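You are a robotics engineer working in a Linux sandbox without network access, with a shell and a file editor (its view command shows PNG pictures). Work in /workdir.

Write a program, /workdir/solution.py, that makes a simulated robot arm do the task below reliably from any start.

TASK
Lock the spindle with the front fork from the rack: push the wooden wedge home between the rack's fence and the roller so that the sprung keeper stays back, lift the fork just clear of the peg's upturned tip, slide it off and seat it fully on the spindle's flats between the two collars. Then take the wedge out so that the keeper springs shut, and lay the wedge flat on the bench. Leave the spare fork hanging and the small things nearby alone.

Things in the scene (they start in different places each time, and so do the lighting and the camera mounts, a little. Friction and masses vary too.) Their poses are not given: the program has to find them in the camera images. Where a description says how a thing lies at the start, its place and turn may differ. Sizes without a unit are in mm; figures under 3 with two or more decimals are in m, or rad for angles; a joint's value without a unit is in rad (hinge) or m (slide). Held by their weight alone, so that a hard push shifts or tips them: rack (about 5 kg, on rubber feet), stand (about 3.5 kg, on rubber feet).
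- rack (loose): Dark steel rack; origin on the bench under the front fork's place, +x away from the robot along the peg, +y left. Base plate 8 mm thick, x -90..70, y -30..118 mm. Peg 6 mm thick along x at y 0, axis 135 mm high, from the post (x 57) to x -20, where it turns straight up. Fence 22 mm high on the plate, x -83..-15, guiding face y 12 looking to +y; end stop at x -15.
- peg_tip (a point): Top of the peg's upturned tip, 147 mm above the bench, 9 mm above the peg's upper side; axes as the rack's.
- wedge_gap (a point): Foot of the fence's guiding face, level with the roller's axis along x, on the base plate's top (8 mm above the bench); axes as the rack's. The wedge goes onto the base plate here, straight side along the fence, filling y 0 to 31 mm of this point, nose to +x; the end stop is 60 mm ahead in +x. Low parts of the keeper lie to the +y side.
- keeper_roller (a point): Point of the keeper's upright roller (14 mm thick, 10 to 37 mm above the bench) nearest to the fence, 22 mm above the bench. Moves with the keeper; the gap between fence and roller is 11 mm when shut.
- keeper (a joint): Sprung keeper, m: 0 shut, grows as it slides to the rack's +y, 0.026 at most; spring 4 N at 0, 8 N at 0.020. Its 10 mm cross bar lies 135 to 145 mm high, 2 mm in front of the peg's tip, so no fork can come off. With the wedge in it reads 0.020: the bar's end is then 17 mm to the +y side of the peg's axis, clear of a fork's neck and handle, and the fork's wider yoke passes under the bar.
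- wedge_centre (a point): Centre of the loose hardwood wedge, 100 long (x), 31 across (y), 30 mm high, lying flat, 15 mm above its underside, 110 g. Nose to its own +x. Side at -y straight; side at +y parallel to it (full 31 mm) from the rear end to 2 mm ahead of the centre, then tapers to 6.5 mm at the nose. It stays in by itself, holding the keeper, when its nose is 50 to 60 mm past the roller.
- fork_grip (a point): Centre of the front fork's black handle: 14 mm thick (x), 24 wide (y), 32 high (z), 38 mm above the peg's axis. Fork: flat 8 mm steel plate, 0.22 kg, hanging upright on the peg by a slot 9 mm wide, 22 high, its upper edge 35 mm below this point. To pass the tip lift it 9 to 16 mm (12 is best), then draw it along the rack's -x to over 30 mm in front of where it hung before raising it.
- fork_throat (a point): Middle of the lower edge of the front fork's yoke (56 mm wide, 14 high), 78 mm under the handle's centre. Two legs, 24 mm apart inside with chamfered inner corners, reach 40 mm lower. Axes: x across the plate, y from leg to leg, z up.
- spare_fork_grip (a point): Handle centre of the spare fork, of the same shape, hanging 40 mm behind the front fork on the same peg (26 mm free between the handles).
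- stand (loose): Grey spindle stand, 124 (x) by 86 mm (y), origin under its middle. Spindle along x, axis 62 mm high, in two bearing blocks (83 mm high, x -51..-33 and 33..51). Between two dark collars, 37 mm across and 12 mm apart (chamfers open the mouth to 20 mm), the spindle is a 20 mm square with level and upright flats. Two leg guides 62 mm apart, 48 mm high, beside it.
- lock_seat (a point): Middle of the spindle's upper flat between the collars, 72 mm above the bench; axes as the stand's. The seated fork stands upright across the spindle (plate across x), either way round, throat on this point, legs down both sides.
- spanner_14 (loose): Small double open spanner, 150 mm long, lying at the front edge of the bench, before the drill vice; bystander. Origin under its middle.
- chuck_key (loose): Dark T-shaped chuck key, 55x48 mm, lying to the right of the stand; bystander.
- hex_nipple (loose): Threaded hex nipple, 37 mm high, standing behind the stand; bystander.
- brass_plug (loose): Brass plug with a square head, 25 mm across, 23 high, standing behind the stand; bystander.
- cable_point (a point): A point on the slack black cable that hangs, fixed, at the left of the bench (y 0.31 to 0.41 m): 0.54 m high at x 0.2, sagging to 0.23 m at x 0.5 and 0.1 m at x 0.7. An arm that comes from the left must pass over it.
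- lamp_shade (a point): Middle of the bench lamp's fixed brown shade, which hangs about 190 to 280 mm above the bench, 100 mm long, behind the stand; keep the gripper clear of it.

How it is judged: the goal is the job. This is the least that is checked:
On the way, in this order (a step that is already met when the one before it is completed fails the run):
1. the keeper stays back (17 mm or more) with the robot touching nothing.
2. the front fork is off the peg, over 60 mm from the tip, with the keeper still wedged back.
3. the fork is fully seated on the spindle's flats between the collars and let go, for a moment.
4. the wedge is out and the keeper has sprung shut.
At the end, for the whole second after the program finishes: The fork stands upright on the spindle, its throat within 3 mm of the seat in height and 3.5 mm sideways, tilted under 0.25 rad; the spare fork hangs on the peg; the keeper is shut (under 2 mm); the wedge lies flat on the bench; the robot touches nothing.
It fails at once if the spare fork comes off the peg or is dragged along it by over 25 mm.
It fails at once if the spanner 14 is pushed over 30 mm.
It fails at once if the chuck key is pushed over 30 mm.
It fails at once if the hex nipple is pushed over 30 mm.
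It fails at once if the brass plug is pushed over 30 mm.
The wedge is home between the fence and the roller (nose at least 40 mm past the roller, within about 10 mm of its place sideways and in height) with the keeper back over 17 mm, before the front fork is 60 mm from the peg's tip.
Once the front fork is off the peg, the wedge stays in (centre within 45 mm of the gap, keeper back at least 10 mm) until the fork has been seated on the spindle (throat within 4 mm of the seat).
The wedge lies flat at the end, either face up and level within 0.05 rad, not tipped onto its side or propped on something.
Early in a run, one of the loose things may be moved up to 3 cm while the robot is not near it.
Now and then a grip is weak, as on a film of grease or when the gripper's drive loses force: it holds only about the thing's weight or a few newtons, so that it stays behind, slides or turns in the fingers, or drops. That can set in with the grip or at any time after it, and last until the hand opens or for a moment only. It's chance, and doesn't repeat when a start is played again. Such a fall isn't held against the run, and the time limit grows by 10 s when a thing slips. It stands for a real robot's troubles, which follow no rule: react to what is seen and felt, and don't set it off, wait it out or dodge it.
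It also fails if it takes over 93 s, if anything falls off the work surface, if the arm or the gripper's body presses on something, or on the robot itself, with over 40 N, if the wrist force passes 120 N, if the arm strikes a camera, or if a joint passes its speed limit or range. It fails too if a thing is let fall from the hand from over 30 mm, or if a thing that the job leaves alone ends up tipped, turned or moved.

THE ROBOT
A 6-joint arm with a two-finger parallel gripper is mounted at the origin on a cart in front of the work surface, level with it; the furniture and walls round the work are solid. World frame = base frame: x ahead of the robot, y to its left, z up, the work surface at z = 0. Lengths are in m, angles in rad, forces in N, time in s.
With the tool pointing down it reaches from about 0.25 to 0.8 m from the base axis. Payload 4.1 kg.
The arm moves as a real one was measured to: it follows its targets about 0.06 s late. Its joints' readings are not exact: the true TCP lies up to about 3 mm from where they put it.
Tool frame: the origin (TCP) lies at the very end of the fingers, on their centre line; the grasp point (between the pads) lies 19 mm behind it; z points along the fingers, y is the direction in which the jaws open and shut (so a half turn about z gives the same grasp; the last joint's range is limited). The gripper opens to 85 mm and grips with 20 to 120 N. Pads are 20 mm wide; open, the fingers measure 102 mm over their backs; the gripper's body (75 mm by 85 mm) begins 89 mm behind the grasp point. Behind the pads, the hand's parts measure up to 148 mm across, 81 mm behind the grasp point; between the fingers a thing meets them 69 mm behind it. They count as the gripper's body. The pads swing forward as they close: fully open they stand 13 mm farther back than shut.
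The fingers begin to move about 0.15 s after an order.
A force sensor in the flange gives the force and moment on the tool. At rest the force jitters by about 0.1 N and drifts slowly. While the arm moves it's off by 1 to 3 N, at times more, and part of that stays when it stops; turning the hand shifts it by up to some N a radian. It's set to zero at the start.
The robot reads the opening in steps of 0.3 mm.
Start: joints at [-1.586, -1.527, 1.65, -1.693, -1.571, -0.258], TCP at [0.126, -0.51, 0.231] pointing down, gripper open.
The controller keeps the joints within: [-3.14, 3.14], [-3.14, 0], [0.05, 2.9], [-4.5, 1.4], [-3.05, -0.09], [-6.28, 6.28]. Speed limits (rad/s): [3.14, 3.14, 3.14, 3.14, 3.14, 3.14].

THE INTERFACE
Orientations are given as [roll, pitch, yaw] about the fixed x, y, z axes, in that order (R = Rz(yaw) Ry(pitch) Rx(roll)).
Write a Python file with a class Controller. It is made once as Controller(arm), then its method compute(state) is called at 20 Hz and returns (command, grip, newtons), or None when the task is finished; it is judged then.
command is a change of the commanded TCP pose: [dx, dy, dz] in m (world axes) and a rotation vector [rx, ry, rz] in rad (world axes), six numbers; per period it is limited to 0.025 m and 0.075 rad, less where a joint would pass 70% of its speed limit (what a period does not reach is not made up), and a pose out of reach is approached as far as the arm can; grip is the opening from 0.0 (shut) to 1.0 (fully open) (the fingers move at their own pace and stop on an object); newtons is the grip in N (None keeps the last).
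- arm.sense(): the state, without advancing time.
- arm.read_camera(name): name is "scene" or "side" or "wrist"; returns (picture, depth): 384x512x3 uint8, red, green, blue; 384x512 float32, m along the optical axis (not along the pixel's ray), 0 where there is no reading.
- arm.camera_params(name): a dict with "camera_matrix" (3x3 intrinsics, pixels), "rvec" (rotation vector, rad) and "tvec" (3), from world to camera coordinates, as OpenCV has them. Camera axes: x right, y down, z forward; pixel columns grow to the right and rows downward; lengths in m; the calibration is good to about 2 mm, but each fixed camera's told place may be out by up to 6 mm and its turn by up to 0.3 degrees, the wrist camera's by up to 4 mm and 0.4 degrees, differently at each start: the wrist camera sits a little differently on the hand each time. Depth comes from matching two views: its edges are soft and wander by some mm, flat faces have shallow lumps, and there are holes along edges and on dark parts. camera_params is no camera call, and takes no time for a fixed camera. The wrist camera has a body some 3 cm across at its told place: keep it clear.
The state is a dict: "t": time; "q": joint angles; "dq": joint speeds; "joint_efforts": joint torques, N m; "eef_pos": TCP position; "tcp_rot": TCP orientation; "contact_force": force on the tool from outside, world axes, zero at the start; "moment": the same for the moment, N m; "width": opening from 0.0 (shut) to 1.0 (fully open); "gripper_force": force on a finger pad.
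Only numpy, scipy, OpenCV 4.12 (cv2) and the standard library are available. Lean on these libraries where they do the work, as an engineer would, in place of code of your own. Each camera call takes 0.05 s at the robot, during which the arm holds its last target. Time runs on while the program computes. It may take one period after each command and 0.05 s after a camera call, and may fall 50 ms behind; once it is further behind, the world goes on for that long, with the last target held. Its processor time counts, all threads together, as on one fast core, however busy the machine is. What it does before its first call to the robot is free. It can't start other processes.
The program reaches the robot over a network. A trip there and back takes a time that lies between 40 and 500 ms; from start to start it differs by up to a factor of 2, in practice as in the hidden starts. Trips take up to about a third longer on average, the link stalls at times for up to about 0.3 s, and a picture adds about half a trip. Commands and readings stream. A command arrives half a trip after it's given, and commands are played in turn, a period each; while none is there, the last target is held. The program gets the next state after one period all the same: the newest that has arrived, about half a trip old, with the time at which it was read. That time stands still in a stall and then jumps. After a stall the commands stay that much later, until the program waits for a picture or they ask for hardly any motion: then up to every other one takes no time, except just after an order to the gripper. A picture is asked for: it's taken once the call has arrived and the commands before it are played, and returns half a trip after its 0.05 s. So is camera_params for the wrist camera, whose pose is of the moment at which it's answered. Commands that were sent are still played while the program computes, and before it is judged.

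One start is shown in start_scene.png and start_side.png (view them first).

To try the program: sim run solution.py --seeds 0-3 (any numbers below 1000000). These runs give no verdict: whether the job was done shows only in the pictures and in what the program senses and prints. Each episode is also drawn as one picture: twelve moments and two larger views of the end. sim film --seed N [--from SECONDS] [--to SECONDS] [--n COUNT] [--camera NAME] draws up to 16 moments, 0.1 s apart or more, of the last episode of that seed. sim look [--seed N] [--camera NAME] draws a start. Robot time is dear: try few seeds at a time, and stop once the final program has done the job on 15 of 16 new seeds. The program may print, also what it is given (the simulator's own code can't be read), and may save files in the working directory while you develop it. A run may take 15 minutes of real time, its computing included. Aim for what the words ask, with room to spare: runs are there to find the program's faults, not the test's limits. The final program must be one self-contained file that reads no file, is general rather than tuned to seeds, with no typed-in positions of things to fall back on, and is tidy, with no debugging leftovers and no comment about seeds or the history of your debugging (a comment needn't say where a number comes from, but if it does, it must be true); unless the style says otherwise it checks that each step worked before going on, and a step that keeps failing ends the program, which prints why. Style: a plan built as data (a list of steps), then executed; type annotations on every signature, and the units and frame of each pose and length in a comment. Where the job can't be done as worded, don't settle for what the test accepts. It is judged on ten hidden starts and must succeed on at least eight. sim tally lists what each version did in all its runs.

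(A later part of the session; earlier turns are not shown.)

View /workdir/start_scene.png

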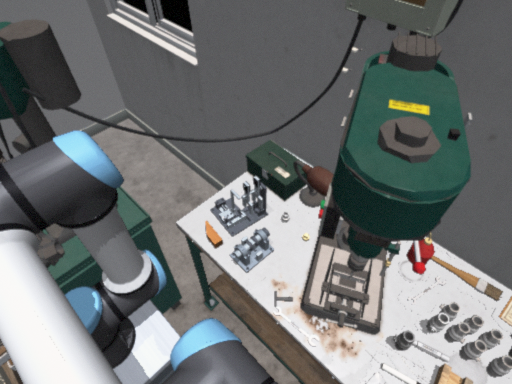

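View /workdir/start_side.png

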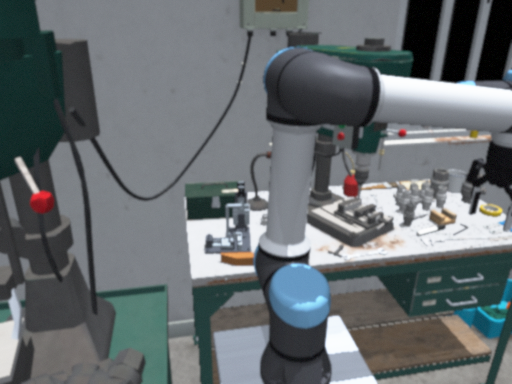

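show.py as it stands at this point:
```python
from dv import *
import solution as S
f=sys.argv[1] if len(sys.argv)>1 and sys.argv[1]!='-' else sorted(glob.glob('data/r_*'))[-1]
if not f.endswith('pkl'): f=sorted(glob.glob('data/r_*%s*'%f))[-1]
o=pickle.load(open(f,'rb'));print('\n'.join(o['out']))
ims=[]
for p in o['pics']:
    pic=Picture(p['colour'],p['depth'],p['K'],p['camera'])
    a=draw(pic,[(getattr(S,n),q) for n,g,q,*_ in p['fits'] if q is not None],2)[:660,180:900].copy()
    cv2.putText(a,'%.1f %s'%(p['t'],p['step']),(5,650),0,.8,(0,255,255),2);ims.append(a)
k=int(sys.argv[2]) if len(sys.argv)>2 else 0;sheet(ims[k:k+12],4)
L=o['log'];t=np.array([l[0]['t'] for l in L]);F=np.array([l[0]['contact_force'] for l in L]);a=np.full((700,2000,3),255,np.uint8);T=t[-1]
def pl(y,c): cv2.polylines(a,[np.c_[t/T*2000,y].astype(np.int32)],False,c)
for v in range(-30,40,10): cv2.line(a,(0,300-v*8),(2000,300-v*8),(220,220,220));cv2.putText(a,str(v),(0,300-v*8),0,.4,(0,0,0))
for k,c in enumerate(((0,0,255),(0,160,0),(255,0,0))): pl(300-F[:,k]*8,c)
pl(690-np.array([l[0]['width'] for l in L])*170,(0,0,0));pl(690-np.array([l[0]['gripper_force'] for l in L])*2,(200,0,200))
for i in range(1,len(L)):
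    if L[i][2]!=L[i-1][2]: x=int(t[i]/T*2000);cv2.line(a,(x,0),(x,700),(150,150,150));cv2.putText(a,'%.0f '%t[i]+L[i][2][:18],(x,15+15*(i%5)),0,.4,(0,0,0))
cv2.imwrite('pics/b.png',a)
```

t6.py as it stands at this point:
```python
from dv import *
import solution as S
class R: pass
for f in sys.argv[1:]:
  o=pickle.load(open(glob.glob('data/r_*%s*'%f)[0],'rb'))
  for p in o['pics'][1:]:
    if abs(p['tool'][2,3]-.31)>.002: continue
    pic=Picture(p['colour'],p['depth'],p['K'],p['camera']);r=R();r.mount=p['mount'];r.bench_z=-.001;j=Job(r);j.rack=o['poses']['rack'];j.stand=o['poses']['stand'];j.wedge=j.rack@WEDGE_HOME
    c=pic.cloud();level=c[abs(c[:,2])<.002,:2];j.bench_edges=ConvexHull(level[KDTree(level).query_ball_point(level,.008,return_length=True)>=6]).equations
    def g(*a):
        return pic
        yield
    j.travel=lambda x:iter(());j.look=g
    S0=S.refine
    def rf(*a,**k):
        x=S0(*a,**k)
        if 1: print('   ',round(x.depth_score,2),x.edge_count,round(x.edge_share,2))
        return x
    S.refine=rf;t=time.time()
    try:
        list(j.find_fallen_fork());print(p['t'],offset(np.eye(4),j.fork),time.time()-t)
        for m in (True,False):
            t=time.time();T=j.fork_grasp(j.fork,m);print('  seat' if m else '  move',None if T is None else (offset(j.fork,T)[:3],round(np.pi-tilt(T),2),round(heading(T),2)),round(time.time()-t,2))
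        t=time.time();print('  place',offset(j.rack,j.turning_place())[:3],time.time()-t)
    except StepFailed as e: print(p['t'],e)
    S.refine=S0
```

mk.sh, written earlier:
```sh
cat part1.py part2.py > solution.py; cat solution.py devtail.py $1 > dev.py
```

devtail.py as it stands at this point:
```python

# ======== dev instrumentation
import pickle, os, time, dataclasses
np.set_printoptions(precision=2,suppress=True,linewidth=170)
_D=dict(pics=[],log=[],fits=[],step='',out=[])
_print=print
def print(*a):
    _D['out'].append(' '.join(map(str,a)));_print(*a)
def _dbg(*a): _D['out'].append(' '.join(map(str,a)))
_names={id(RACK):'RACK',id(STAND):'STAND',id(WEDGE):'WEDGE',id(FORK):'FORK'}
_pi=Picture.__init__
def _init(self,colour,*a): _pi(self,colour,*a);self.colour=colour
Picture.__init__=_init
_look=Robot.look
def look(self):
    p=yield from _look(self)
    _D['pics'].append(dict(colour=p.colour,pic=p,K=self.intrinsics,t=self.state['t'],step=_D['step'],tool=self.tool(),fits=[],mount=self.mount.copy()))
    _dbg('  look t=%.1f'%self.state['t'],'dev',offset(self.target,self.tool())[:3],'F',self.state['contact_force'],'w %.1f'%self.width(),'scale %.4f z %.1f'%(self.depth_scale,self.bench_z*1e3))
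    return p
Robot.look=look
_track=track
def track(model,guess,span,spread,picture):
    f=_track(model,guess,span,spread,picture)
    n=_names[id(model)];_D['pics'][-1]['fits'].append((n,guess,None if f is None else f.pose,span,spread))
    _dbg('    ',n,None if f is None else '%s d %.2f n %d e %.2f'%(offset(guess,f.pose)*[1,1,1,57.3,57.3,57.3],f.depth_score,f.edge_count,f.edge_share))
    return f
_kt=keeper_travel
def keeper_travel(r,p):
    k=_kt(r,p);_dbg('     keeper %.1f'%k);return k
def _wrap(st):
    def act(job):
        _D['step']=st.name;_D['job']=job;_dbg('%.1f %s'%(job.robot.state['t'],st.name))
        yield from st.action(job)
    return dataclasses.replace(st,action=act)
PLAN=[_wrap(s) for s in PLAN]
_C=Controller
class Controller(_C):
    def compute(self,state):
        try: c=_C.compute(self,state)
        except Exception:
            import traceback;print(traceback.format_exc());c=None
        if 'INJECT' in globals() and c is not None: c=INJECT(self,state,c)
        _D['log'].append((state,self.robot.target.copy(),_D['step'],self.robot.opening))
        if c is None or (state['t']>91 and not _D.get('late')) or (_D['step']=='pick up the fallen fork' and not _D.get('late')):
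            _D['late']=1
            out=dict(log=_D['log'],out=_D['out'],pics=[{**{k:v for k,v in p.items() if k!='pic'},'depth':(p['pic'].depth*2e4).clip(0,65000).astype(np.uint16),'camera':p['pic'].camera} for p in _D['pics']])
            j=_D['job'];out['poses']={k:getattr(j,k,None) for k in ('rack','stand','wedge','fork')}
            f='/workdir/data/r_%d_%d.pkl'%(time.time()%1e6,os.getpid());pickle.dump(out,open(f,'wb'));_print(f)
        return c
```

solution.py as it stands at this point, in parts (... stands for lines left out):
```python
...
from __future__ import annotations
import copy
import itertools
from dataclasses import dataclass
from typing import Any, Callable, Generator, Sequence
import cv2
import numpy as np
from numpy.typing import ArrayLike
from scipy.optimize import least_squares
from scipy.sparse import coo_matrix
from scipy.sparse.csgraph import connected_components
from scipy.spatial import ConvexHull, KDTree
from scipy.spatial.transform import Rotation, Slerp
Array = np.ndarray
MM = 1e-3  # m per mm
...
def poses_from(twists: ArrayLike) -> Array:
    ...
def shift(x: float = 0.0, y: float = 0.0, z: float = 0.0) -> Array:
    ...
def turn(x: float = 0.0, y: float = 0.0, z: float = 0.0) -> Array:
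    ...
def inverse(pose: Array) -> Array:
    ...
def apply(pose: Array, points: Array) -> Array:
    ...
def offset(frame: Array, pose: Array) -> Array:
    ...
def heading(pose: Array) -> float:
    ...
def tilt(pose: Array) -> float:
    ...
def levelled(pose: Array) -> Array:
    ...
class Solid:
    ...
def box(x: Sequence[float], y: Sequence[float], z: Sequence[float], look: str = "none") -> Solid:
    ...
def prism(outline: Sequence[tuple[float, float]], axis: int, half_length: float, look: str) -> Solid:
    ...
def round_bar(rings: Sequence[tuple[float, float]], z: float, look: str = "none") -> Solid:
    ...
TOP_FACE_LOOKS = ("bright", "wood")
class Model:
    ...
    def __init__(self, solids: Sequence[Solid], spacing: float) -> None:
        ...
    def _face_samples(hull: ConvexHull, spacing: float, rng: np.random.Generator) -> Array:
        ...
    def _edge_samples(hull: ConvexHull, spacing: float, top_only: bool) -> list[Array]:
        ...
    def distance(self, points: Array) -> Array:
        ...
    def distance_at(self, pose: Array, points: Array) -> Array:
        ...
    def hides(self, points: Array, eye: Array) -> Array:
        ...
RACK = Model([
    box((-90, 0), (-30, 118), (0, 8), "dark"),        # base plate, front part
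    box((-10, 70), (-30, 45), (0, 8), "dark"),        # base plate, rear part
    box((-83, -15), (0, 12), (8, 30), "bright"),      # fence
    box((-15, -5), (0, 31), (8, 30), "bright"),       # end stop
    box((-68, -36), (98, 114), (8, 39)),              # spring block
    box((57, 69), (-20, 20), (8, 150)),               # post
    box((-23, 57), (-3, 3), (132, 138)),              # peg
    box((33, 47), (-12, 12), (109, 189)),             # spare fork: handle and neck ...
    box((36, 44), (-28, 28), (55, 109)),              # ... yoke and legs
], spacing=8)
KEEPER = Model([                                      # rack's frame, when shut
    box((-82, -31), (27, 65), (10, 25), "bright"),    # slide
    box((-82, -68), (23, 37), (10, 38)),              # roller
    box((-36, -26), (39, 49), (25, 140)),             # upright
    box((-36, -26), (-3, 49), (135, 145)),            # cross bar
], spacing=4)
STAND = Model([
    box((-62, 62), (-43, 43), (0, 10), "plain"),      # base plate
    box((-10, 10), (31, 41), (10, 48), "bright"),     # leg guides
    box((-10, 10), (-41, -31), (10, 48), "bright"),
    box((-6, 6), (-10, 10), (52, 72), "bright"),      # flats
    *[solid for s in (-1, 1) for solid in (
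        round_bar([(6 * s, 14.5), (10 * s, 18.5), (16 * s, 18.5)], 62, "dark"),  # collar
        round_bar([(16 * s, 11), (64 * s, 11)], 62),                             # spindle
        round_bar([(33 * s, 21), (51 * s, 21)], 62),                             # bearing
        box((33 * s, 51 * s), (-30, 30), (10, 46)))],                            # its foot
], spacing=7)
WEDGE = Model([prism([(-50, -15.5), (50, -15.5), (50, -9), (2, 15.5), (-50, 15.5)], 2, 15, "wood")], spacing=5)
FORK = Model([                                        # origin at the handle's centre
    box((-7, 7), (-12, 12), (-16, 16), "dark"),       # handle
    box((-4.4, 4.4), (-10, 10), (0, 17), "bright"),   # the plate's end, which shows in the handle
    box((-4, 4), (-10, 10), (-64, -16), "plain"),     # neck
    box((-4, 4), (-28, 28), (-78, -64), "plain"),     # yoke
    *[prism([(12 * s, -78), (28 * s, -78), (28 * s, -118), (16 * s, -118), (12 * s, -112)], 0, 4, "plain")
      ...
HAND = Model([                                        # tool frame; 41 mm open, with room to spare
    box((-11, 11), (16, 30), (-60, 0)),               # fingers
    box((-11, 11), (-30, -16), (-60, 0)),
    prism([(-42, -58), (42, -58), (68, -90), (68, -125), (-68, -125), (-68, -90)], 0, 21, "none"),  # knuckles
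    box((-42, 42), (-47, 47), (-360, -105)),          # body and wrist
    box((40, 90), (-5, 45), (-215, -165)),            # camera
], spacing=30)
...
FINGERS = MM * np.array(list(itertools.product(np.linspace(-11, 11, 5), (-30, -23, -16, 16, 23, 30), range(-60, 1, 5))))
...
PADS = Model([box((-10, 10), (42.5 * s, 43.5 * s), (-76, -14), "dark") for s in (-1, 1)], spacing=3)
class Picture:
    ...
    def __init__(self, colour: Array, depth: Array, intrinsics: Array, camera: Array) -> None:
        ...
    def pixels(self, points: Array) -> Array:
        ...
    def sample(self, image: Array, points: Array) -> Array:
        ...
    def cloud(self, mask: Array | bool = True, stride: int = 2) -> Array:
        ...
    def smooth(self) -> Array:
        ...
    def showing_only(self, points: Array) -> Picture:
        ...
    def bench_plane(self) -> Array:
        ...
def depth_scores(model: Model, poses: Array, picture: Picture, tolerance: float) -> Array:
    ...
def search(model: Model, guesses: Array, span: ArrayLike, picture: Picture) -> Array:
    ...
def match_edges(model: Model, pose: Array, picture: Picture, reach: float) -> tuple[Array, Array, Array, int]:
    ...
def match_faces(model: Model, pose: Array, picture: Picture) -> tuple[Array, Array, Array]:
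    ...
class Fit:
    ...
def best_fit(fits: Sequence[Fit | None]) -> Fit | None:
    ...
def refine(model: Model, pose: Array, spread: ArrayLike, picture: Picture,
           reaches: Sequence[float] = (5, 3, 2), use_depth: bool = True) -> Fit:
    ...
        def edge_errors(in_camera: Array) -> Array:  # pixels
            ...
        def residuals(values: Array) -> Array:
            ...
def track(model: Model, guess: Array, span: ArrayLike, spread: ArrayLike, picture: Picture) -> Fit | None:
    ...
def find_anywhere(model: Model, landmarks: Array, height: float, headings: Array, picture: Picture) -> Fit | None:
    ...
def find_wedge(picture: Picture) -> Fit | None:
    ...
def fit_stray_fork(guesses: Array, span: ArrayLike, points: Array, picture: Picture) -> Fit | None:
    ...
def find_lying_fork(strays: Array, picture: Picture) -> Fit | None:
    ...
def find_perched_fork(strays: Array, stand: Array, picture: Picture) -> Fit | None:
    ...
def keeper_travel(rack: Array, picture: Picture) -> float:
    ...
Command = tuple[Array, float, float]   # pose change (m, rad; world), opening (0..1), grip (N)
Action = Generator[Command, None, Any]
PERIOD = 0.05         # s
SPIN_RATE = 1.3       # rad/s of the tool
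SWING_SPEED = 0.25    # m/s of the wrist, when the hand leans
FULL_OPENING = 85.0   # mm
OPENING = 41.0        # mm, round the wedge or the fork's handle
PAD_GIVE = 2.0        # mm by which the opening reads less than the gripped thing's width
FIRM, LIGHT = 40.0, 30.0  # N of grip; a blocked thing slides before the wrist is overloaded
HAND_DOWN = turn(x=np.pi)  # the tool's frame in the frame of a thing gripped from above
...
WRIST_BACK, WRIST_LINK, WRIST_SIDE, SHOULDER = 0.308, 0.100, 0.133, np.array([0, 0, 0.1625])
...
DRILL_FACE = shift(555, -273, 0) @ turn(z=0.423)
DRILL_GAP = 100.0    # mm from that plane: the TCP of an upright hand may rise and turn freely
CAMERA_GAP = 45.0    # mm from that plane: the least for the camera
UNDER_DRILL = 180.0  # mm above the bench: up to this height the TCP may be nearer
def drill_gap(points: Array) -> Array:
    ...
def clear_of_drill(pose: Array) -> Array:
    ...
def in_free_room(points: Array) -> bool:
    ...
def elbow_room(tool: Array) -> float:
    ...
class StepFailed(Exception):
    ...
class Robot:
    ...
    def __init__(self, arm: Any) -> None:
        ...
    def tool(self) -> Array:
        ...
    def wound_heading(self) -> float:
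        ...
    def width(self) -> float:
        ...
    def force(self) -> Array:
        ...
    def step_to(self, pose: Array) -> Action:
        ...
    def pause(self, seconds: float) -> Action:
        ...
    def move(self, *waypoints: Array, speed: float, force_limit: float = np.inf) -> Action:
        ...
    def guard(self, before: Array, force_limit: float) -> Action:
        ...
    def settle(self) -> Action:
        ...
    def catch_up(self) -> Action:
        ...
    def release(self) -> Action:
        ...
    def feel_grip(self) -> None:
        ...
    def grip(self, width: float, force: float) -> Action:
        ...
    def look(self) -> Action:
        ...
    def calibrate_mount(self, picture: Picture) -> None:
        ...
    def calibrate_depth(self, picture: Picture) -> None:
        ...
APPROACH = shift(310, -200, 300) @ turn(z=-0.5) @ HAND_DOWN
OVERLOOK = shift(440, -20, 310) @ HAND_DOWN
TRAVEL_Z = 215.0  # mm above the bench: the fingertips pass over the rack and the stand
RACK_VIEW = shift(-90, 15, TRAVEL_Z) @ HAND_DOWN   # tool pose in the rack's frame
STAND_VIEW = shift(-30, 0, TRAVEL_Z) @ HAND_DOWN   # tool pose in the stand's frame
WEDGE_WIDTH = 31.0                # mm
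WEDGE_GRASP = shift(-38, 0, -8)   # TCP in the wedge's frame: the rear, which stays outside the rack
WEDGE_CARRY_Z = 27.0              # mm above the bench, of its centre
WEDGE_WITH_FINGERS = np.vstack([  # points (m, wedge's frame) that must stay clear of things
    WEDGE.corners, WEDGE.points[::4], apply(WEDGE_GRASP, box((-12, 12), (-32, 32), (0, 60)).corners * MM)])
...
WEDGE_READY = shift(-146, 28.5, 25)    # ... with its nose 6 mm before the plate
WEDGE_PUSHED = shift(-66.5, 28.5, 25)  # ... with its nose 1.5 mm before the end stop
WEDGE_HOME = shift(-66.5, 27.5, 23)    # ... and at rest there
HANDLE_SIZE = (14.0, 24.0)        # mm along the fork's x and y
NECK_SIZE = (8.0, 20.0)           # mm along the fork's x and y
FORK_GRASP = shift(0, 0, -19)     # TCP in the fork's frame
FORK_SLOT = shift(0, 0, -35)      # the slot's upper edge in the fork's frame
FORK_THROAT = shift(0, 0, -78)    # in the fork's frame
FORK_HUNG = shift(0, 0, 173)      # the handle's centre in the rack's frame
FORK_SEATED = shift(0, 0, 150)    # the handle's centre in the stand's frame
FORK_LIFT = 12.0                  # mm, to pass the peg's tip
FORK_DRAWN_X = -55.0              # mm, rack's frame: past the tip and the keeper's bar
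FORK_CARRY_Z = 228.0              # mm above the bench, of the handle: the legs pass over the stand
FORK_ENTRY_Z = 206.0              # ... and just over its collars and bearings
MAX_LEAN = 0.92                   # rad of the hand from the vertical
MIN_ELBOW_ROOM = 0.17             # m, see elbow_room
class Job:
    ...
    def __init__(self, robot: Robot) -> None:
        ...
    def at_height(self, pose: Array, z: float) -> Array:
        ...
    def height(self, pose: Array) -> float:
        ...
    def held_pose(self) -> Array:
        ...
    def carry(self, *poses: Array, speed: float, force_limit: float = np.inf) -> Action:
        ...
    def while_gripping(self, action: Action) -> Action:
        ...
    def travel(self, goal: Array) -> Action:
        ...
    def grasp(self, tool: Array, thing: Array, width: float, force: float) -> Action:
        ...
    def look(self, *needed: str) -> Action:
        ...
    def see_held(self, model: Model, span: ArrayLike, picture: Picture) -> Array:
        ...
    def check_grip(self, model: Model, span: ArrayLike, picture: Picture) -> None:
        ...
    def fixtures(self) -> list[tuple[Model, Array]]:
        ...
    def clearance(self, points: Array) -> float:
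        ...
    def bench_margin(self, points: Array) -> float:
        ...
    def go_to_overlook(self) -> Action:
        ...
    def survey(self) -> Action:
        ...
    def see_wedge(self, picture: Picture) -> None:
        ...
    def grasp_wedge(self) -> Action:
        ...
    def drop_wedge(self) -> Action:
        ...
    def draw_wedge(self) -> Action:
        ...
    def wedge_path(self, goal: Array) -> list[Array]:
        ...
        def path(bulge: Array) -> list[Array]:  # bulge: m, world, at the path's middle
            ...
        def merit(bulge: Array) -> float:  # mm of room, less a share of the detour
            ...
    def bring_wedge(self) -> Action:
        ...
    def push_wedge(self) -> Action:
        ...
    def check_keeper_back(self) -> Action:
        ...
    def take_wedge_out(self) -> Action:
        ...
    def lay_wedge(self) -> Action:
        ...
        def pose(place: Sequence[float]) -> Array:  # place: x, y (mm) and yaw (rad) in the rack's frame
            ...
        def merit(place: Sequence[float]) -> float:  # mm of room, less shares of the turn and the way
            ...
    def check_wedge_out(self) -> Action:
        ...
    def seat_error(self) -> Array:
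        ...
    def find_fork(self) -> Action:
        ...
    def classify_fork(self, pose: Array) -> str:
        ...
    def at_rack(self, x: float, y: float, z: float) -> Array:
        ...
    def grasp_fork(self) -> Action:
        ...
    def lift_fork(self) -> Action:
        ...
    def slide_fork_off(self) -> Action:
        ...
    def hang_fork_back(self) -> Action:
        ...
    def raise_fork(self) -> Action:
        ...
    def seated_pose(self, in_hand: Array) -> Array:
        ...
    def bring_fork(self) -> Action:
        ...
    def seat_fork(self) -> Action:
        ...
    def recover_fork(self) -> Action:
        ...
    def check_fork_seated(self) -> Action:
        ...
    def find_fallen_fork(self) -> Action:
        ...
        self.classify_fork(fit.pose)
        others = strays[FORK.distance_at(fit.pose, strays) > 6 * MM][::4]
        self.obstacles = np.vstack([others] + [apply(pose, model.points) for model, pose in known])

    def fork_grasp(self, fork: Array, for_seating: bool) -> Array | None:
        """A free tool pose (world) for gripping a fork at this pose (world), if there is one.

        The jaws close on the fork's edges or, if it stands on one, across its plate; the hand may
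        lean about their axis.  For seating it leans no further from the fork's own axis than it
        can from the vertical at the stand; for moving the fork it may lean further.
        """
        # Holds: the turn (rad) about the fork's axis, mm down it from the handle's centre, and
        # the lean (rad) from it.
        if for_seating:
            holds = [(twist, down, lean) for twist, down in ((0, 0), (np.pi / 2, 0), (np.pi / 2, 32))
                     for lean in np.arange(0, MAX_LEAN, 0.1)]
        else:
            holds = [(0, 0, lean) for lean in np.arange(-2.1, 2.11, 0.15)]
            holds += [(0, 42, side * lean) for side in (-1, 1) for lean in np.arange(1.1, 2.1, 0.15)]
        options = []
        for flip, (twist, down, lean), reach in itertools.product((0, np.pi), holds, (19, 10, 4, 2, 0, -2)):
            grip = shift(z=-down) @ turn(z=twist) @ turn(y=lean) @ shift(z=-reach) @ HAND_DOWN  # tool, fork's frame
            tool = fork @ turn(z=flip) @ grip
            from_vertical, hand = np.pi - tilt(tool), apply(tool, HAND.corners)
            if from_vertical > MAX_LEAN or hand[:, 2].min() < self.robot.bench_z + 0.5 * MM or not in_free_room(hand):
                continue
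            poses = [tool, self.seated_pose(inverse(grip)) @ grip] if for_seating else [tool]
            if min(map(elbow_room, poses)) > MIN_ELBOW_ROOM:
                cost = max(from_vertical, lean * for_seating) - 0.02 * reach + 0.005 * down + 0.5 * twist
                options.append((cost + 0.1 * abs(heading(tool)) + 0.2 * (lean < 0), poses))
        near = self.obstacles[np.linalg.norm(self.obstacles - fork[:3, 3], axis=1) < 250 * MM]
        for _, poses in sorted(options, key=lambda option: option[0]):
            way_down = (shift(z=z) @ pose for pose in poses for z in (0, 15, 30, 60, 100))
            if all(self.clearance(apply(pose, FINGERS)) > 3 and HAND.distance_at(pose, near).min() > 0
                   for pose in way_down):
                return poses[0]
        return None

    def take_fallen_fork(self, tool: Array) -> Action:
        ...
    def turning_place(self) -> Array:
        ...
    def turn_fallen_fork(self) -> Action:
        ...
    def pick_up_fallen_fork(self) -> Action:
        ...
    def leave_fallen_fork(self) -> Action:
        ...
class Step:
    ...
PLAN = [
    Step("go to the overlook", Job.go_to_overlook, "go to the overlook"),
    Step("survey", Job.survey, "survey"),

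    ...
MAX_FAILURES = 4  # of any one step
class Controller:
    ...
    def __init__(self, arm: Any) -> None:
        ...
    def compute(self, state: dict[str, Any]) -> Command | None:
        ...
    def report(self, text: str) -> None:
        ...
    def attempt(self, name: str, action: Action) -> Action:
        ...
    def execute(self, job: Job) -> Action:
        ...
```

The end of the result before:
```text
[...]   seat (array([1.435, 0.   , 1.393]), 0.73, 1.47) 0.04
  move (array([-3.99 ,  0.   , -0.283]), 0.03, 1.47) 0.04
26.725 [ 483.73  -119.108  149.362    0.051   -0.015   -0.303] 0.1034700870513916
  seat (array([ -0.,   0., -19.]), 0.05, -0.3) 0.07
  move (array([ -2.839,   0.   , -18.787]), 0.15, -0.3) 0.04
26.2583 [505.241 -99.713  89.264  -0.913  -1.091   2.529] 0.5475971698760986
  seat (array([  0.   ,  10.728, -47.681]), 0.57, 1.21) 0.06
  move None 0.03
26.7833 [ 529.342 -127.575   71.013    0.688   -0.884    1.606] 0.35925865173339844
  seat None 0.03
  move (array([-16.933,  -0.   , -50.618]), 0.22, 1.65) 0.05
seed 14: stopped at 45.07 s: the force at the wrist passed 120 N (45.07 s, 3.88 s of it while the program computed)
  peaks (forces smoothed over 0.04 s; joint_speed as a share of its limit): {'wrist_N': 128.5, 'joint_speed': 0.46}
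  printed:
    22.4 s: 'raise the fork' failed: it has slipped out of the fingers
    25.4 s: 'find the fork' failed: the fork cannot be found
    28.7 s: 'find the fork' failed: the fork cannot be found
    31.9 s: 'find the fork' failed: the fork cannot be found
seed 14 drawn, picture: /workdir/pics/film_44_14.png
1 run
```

```bash
cd /workdir && ls -lt data | head -3; python3 show.py $(ls -t data | head -1 | sed 's/.*_//;s/.pkl//') 8 | sed -n '48,110p'; sim film --seed 14 --from 35 --to 45.1 --n 16 --camera wrist
```

View /workdir/pics/film_44_14.png

View /workdir/pics/a.png

View /workdir/pics/part_8_14.png

```text
total 484604
-rw-r--r-- 1 agent agent 14234077 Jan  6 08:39 r_224762_3472.pkl
-rw-r--r-- 1 agent agent 16265114 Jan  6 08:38 r_224691_3393.pkl
     FORK [ -1.15  -2.15 -29.5   -0.    -0.16  -0.  ] d 0.66 n 153 e 0.90
22.0 s: 'slide the fork off' failed: it has slipped 30 mm in the fingers
  look t=22.4 dev [ 0.15  0.14 -0.24] F [ 1.04 -0.22  2.28] w 20.6 scale 0.9983 z -1.0
     FORK [ 0.1   0.44  0.29 -0.    0.04  0.  ] d 0.62 n 136 e 0.84
22.9 raise the fork
24.1 bring the fork to the stand
  look t=25.5 dev [-0.1  -0.04  0.22] F [-0.1   0.62 -2.78] w 20.6 scale 0.9983 z -1.0
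     RACK [ 0.28 -0.09 -0.11  0.    0.    0.09] d 0.41 n 131 e 0.93
     STAND [ 0.09 -0.81  0.36  0.    0.    0.19] d 0.24 n 83 e 0.89
     FORK [-0.01  0.86  0.11 -0.    0.07  0.  ] d 0.56 n 99 e 0.61
25.5 seat the fork
28.9 check the fork is seated
  look t=29.9 dev [-0.01  0.   -0.02] F [ 0.74  0.29 -0.39] w 41.1 scale 0.9983 z -1.0
     RACK [-0.38  0.13 -0.08  0.    0.    0.03] d 0.41 n 139 e 0.97
     STAND [-0.44  0.07 -0.27  0.    0.    0.02] d 0.30 n 100 e 0.93
     FORK [ 0.52 -0.72 -0.78 -0.03  0.79  1.01] d 0.32 n 125 e 0.89
29.9 grasp the wedge again
  look t=31.6 dev [-0.   -0.01  0.03] F [0.47 0.96 0.4 ] w 41.1 scale 0.9983 z -1.0
     RACK [ 0.22  0.15 -0.01  0.    0.   -0.08] d 0.41 n 141 e 0.93
     STAND [ 0.07  1.11  0.02  0.    0.   -0.32] d 0.53 n 81 e 0.84
     WEDGE [-6.38  6.4  -0.46  0.    0.    4.54] d 0.79 n 84 e 1.00
     WEDGE [ -7.37  -4.61  -0.16   0.     0.   -10.17] d 0.70 n 46 e 0.55
     WEDGE [-16.54  -0.97  -0.4    0.     0.   -10.13] d 0.74 n 43 e 0.54
     WEDGE [ 0.51 -0.47  0.98 -0.09 -1.04  0.08] d 0.80 n 83 e 1.00
     WEDGE [ 0.06  0.01  0.17 -0.03 -0.95 -0.04] d 0.80 n 83 e 1.00
34.0 take the wedge out
  look t=36.6 dev [-0.11 -0.02  0.09] F [ 0.74  1.1  -1.48] w 28.7 scale 0.9987 z -1.2
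     RACK [ 0.03  0.22 -0.07  0.    0.    0.01] d 0.13 n 62 e 0.97
     STAND [0.12 0.61 0.33 0.   0.   0.09] d 0.10 n 28 e 0.97
     WEDGE [-0.48  0.03 -0.78 -0.    0.25 -0.  ] d 0.81 n 74 e 0.90
36.6 lay the wedge down
38.5 check the wedge is out
  look t=39.9 dev [ 0.   -0.01  0.01] F [ 0.52 -0.17 -0.41] w 41.1 scale 0.9987 z -1.2
     RACK [-0.3  -0.2   0.27  0.    0.   -0.1 ] d 0.45 n 143 e 0.95
     STAND [-0.05 -0.02  0.09  0.    0.    0.02] d 0.46 n 85 e 0.88
     WEDGE [ 4.54  0.51 -0.34  0.    0.    4.71] d 0.76 n 86 e 1.00
     WEDGE None
     WEDGE [  4.16  -1.82  -0.37   0.     0.   -25.2 ] d 0.75 n 86 e 1.00
     WEDGE [ 0.3   0.06 -0.53  0.02 -0.24  0.23] d 0.75 n 86 e 1.00
     WEDGE [ 0.02  0.    0.05  0.01 -0.23  0.04] d 0.75 n 86 e 1.00
     keeper -0.0
39.9 s: done: the spindle is locked, the keeper is shut and the wedge is on the bench
picture: /workdir/pics/part_8_14.png
```

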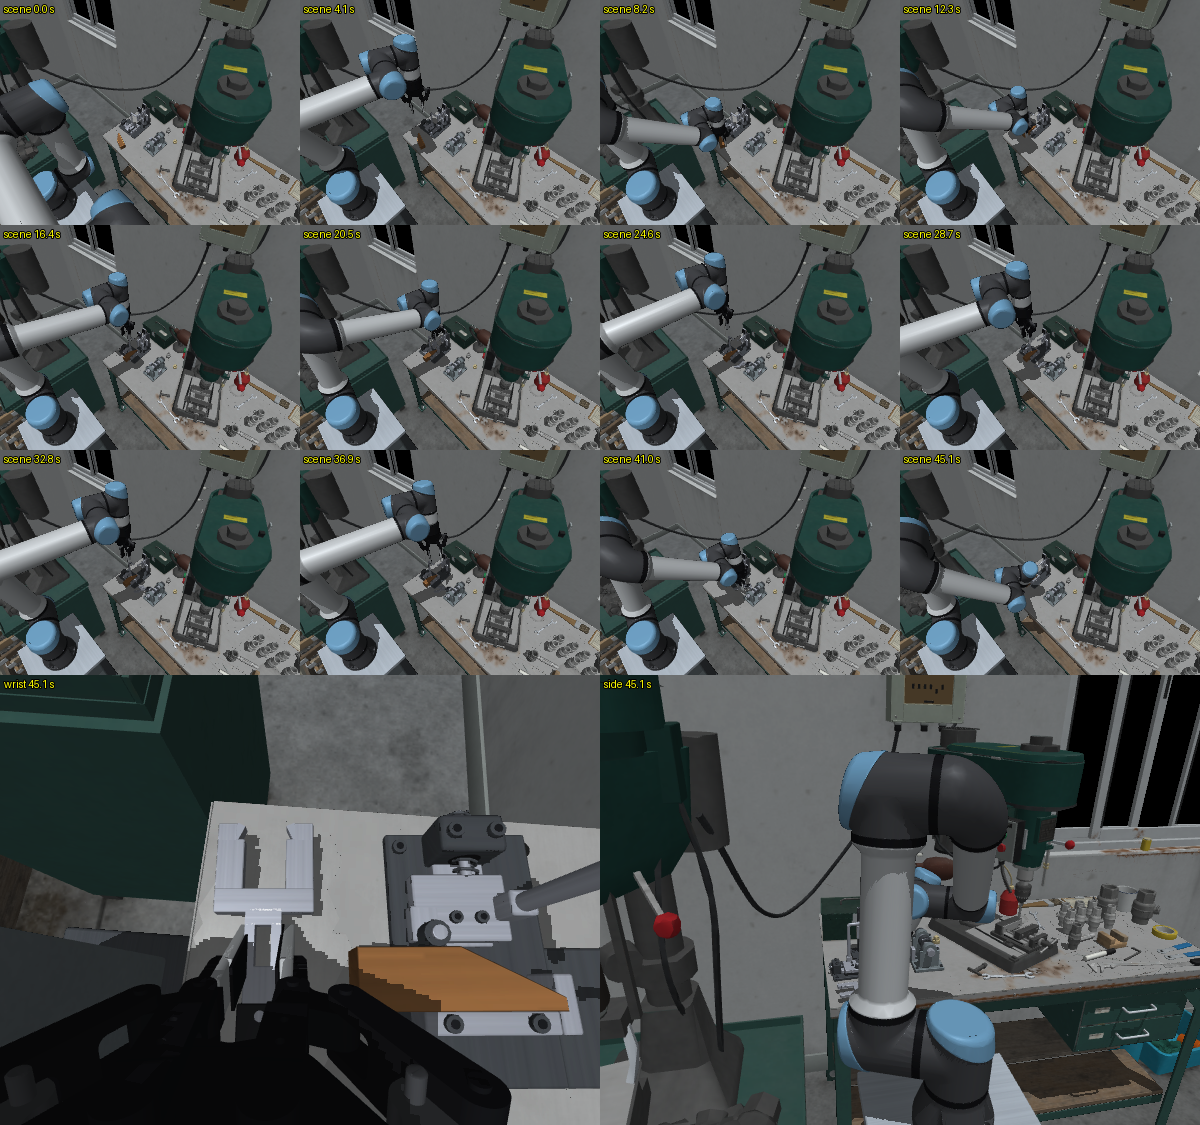

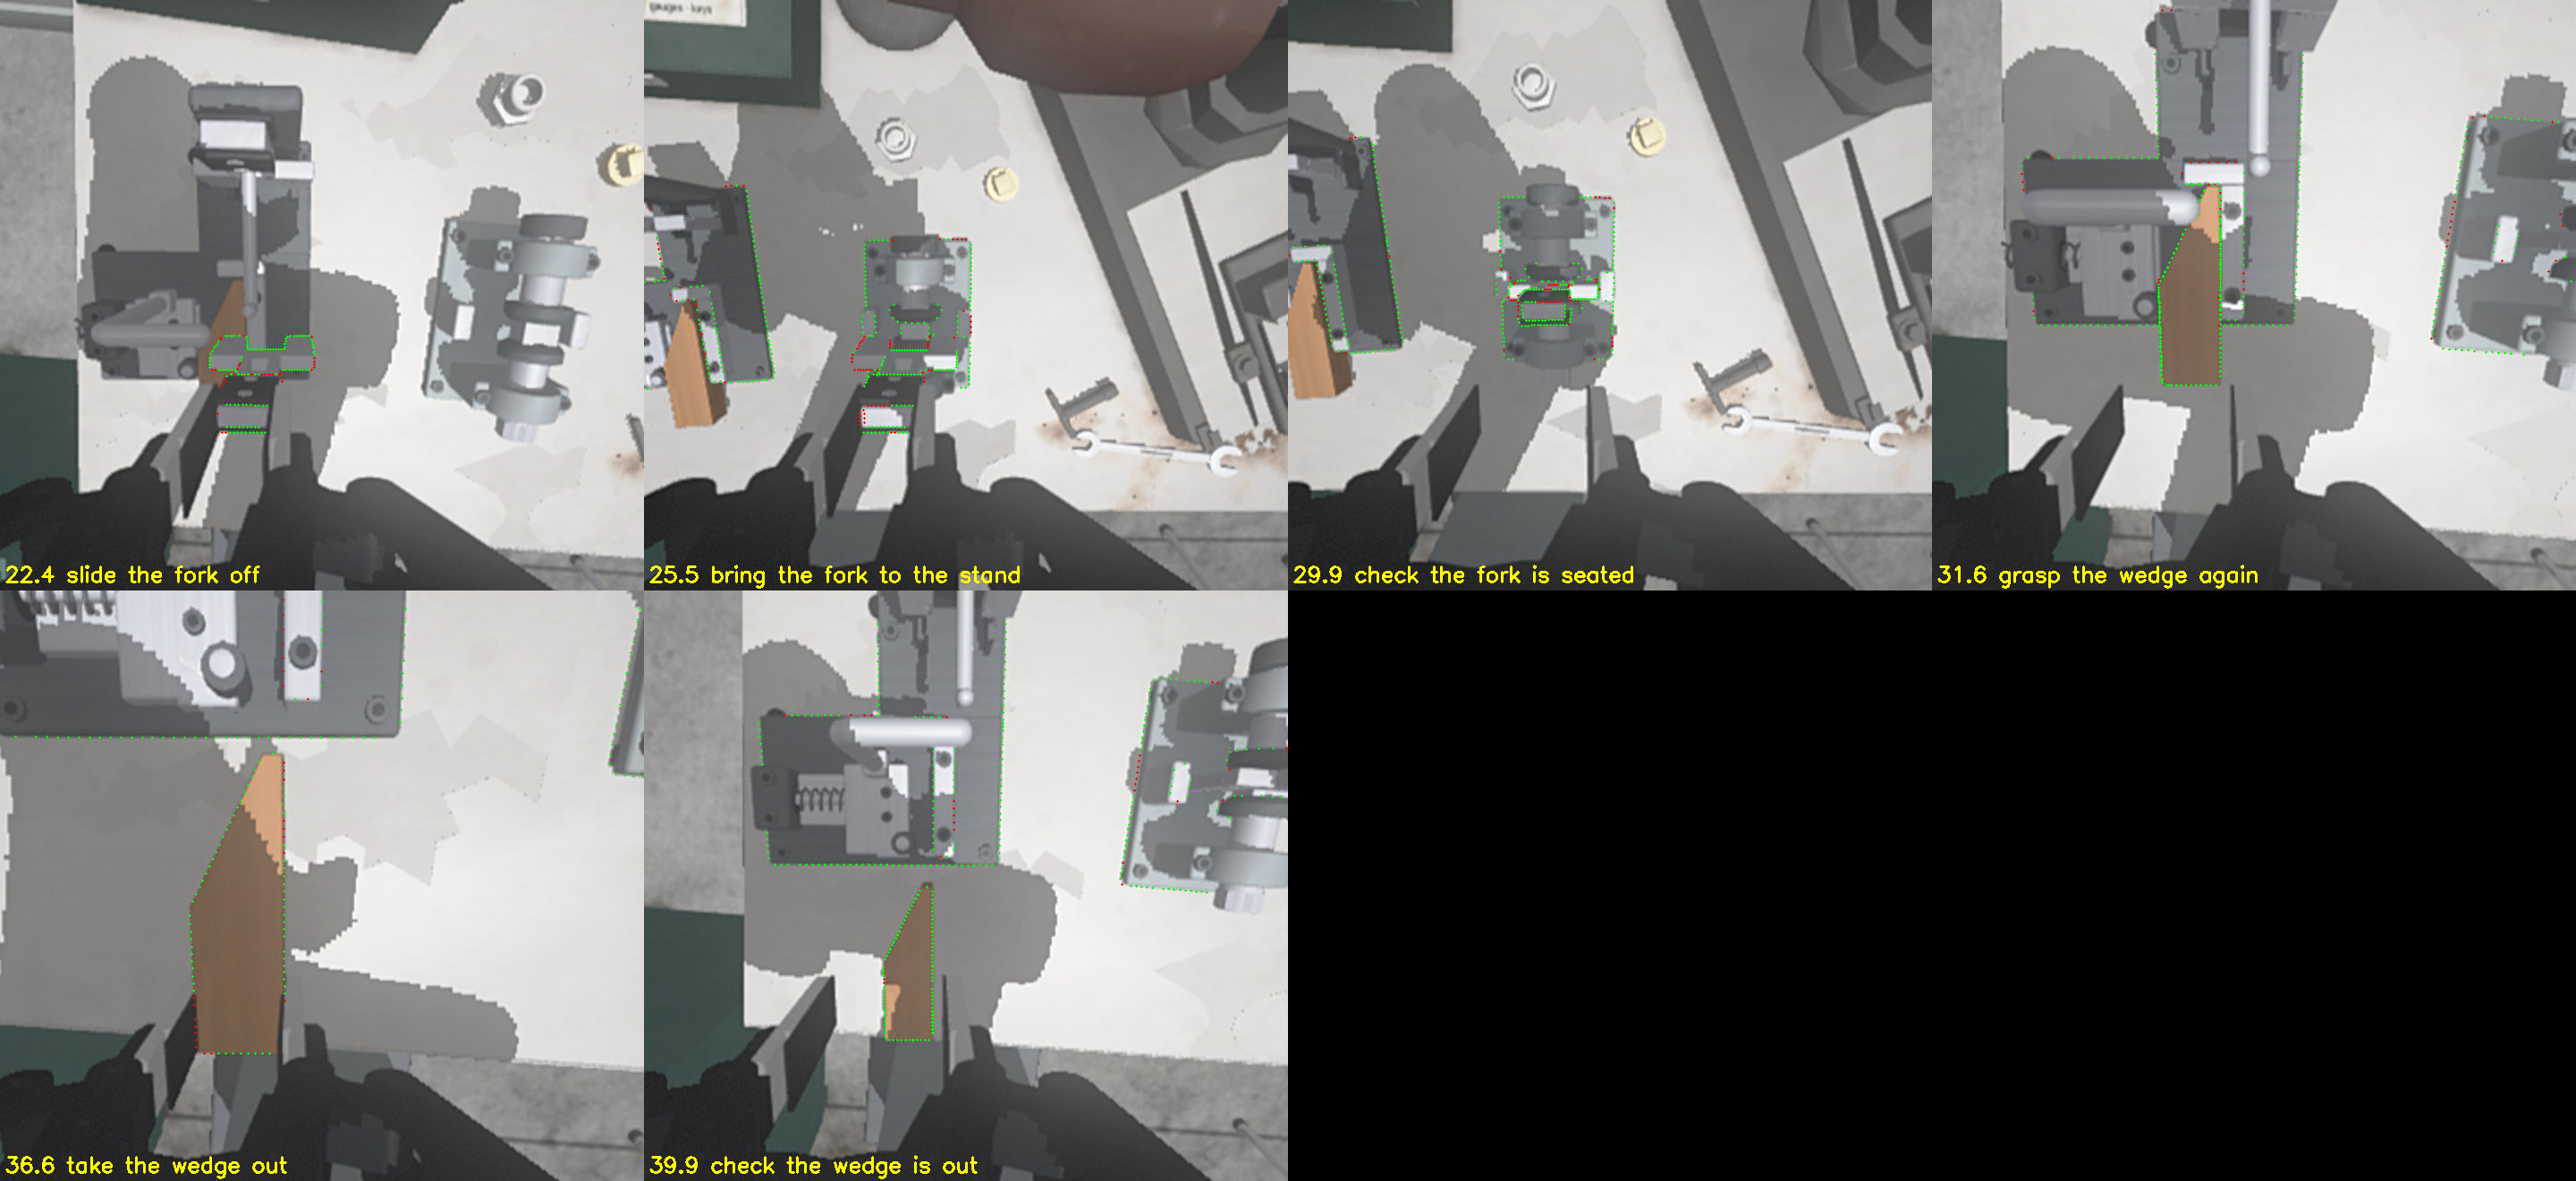

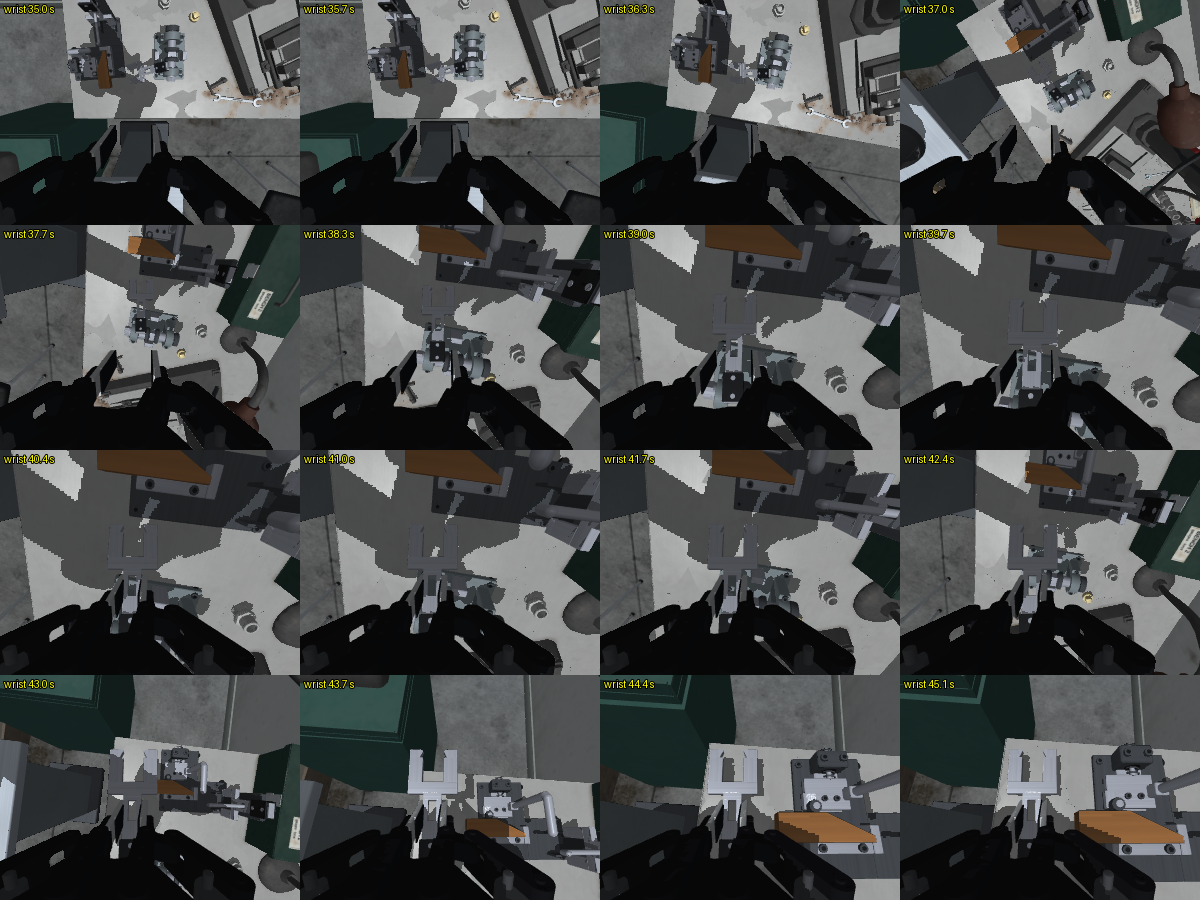

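```bash
cd /workdir && python3 - <<'E'
def edit(fn, pairs):
    s=open(fn).read()
    for a,b in pairs:
        assert s.count(a)==1,(s.count(a),a)
        s=s.replace(a,b)
    open(fn,'w').write(s)
s=open('/workdir/part2.py').read()
def between(a,b): i=s.index(a); return s[i:s.index(b,i)]
edit('/workdir/part2.py',[
(between('''        The jaws close on the fork's edges''','        near = self.obstacles'),'''        The jaws close on the handle or the neck, on the edges or across the plate, and the hand
        may lean about their axis.  The hold must also suit what follows: seating the fork, or
        else laying it flat.
        """
        # Holds: the turn (rad) about the fork's axis, mm down it from the handle's centre, and
        # the lean (rad) from it.  At the neck the pads must lean enough to miss the handle.
        if for_seating:
            holds = [(twist, 0, lean) for twist in (0, np.pi / 2) for lean in np.arange(0, MAX_LEAN, 0.1)]
            holds += [(twist, down, lean) for twist, down in ((0, 42), (np.pi / 2, 46)) for lean in (0.8, 0.9)]
        else:
            holds = [(0, down, side * lean) for down in (0, 42) for side in (-1, 1) for lean in np.arange(1, 2.1, 0.14)]
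        options = []
        for flip, (twist, down, lean), reach in itertools.product((0, np.pi), holds, (19, 10, 4, 2, 0, -2)):
            # The tool's pose in the fork's frame; reach: mm of the TCP past the fork's axis.
            grip = shift(z=-down) @ turn(z=twist) @ turn(y=lean) @ shift(z=-reach) @ HAND_DOWN
            tool = fork @ turn(z=flip) @ grip
            from_vertical, hand = np.pi - tilt(tool), apply(tool, HAND.corners)
            if from_vertical > MAX_LEAN or hand[:, 2].min() < self.robot.bench_z + 0.5 * MM or not in_free_room(hand):
                continue
            if not for_seating and (np.sign(lean) * apply(grip, HAND.corners)[:, 0]).min() < -6.5 * MM:
                continue  # the fingertips would meet the bench before the fork lay on it
            poses = [tool, self.seated_pose(inverse(grip)) @ grip] if for_seating else [tool]
            if min(map(elbow_room, poses)) > MIN_ELBOW_ROOM:
                cost = max(from_vertical, lean * for_seating) - 0.02 * reach + 0.005 * down + 0.5 * twist
                options.append((cost + 0.1 * abs(heading(tool)) + 0.2 * (lean < 0), poses))
'''),
])
edit('/workdir/devtail.py',[
("(_D['step']=='pick up the fallen fork' and not _D.get('late')):","(_D['step'] in('pick up the fallen fork','turn the fallen fork','seat the fork') and 'INJECT' in globals() and _D.get('dumped')!=_D['step']):"),
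("_D['late']=1","_D['late']=state['t']>91;_D['dumped']=_D['step']"),
("'/workdir/data/r_%d_%d.pkl'%(time.time()%1e6,os.getpid())","_D.setdefault('f','/workdir/data/r_%d_%d.pkl'%(time.time()%1e6,os.getpid()))"),
])
E
sh mk.sh; awk 'length>120{print FILENAME": "FNR": "length}' solution.py; python3 t6.py 3083 2297 2298 2169 2536 3064 3373 | grep -v "^  [p]" | grep -v "^    " 
sh mk.sh inj.py;  sim run dev.py --seeds 14; sh mk.sh
```

```text
26.1417 [ 562.275 -128.86    82.233    1.121   -0.105    0.067] 0.4282059669494629
  seat (array([  0.   ,  -7.174, -52.967]), 0.34, 1.61) 0.08
  move None 0.02
27.6083 [ 562.421 -128.834   82.172    1.12    -0.125    0.086] 0.4160926342010498
  seat (array([  0.   ,  -7.174, -52.967]), 0.35, 1.62) 0.07
  move None 0.02
29.0917 [ 562.223 -128.657   82.529    1.112   -0.109    0.067] 0.409135103225708
  seat (array([  0.   ,  -7.174, -52.967]), 0.34, 1.61) 0.07
  move None 0.02
30.6 [ 562.339 -128.64    82.829    1.11    -0.126    0.086] 0.4176614284515381
  seat (array([ -0.   ,  -7.174, -52.967]), 0.34, 1.62) 0.07
  move None 0.02
30.3333 [545.467 -64.243  74.545  -0.089   1.642  -2.658] 0.39937496185302734
  seat (array([ -0.   ,   7.174, -52.967]), 0.31, 1.6) 0.07
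  move None 0.02
34.325 [545.422 -64.275  74.957  -0.088   1.637  -2.663] 0.4071948528289795
  seat (array([  0.   ,   7.174, -52.967]), 0.31, 1.6) 0.07
  move None 0.02
36.7417 [545.269 -64.166  74.964  -0.09    1.636  -2.665] 0.40117812156677246
  seat (array([  0.   ,   7.174, -52.967]), 0.3, 1.6) 0.07
  move None 0.02
31.2 [468.967 -98.344   5.961   1.149  -1.3     1.12 ] 0.34946441650390625
  seat None 0.02
  move (array([ -4.   ,   0.   , -42.043]), 0.05, 1.46) 0.05
32.2 [501.758 165.271  11.641  -1.47   -1.572  -0.844] 0.3589026927947998
  seat None 0.01
  move (array([ 1.835, -0.   , -0.796]), 0.08, -1.47) 0.03
57.6 [432.254  54.256   5.767   1.114  -1.222   1.15 ] 0.3601360321044922
  seat (array([1.435, 0.   , 1.393]), 0.73, 1.47) 0.03
  move (array([-4.   ,  0.   , -0.043]), 0.03, 1.47) 0.03
26.725 [ 483.73  -119.108  149.362    0.051   -0.015   -0.303] 0.10332989692687988
  seat (array([ -0.,   0., -19.]), 0.05, -0.3) 0.06
  move None 0.02
26.2583 [505.241 -99.713  89.264  -0.913  -1.091   2.529] 0.5710422992706299
  seat (array([ 0.   , -1.129,  1.651]), 0.57, 1.21) 0.07
  move None 0.02
26.7833 [ 529.342 -127.575   71.013    0.688   -0.884    1.606] 0.35912442207336426
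  seat (array([-13.63 ,   0.   , -55.237]), 0.26, 1.7) 0.05
  move (array([ 1.916, -0.   ,  0.573]), 0.35, 1.61) 0.05
seed 14: ran (54.54 s, 3.68 s of it while the program computed)
  peaks (forces smoothed over 0.04 s; joint_speed as a share of its limit): {'wrist_N': 14.68, 'joint_speed': 0.46}
  printed:
    22.7 s: 'raise the fork' failed: it has slipped out of the fingers
    /workdir/data/r_225062_3758.pkl
    34.7 s: 'bring the fork to the stand' failed: the thing in the fingers cannot be made out
    35.5 s: 'bring the fork to the stand' failed: the thing in the fingers cannot be made out
    36.3 s: 'bring the fork to the stand' failed: the thing in the fingers cannot be made out
    /workdir/data/r_225062_3758.pkl
    52.8 s: done: the spindle is locked, the keeper is shut and the wedge is on the bench
    /workdir/data/r_225062_3758.pkl
seed 14 drawn, picture: /workdir/pics/film_45_14.png
1 run
```

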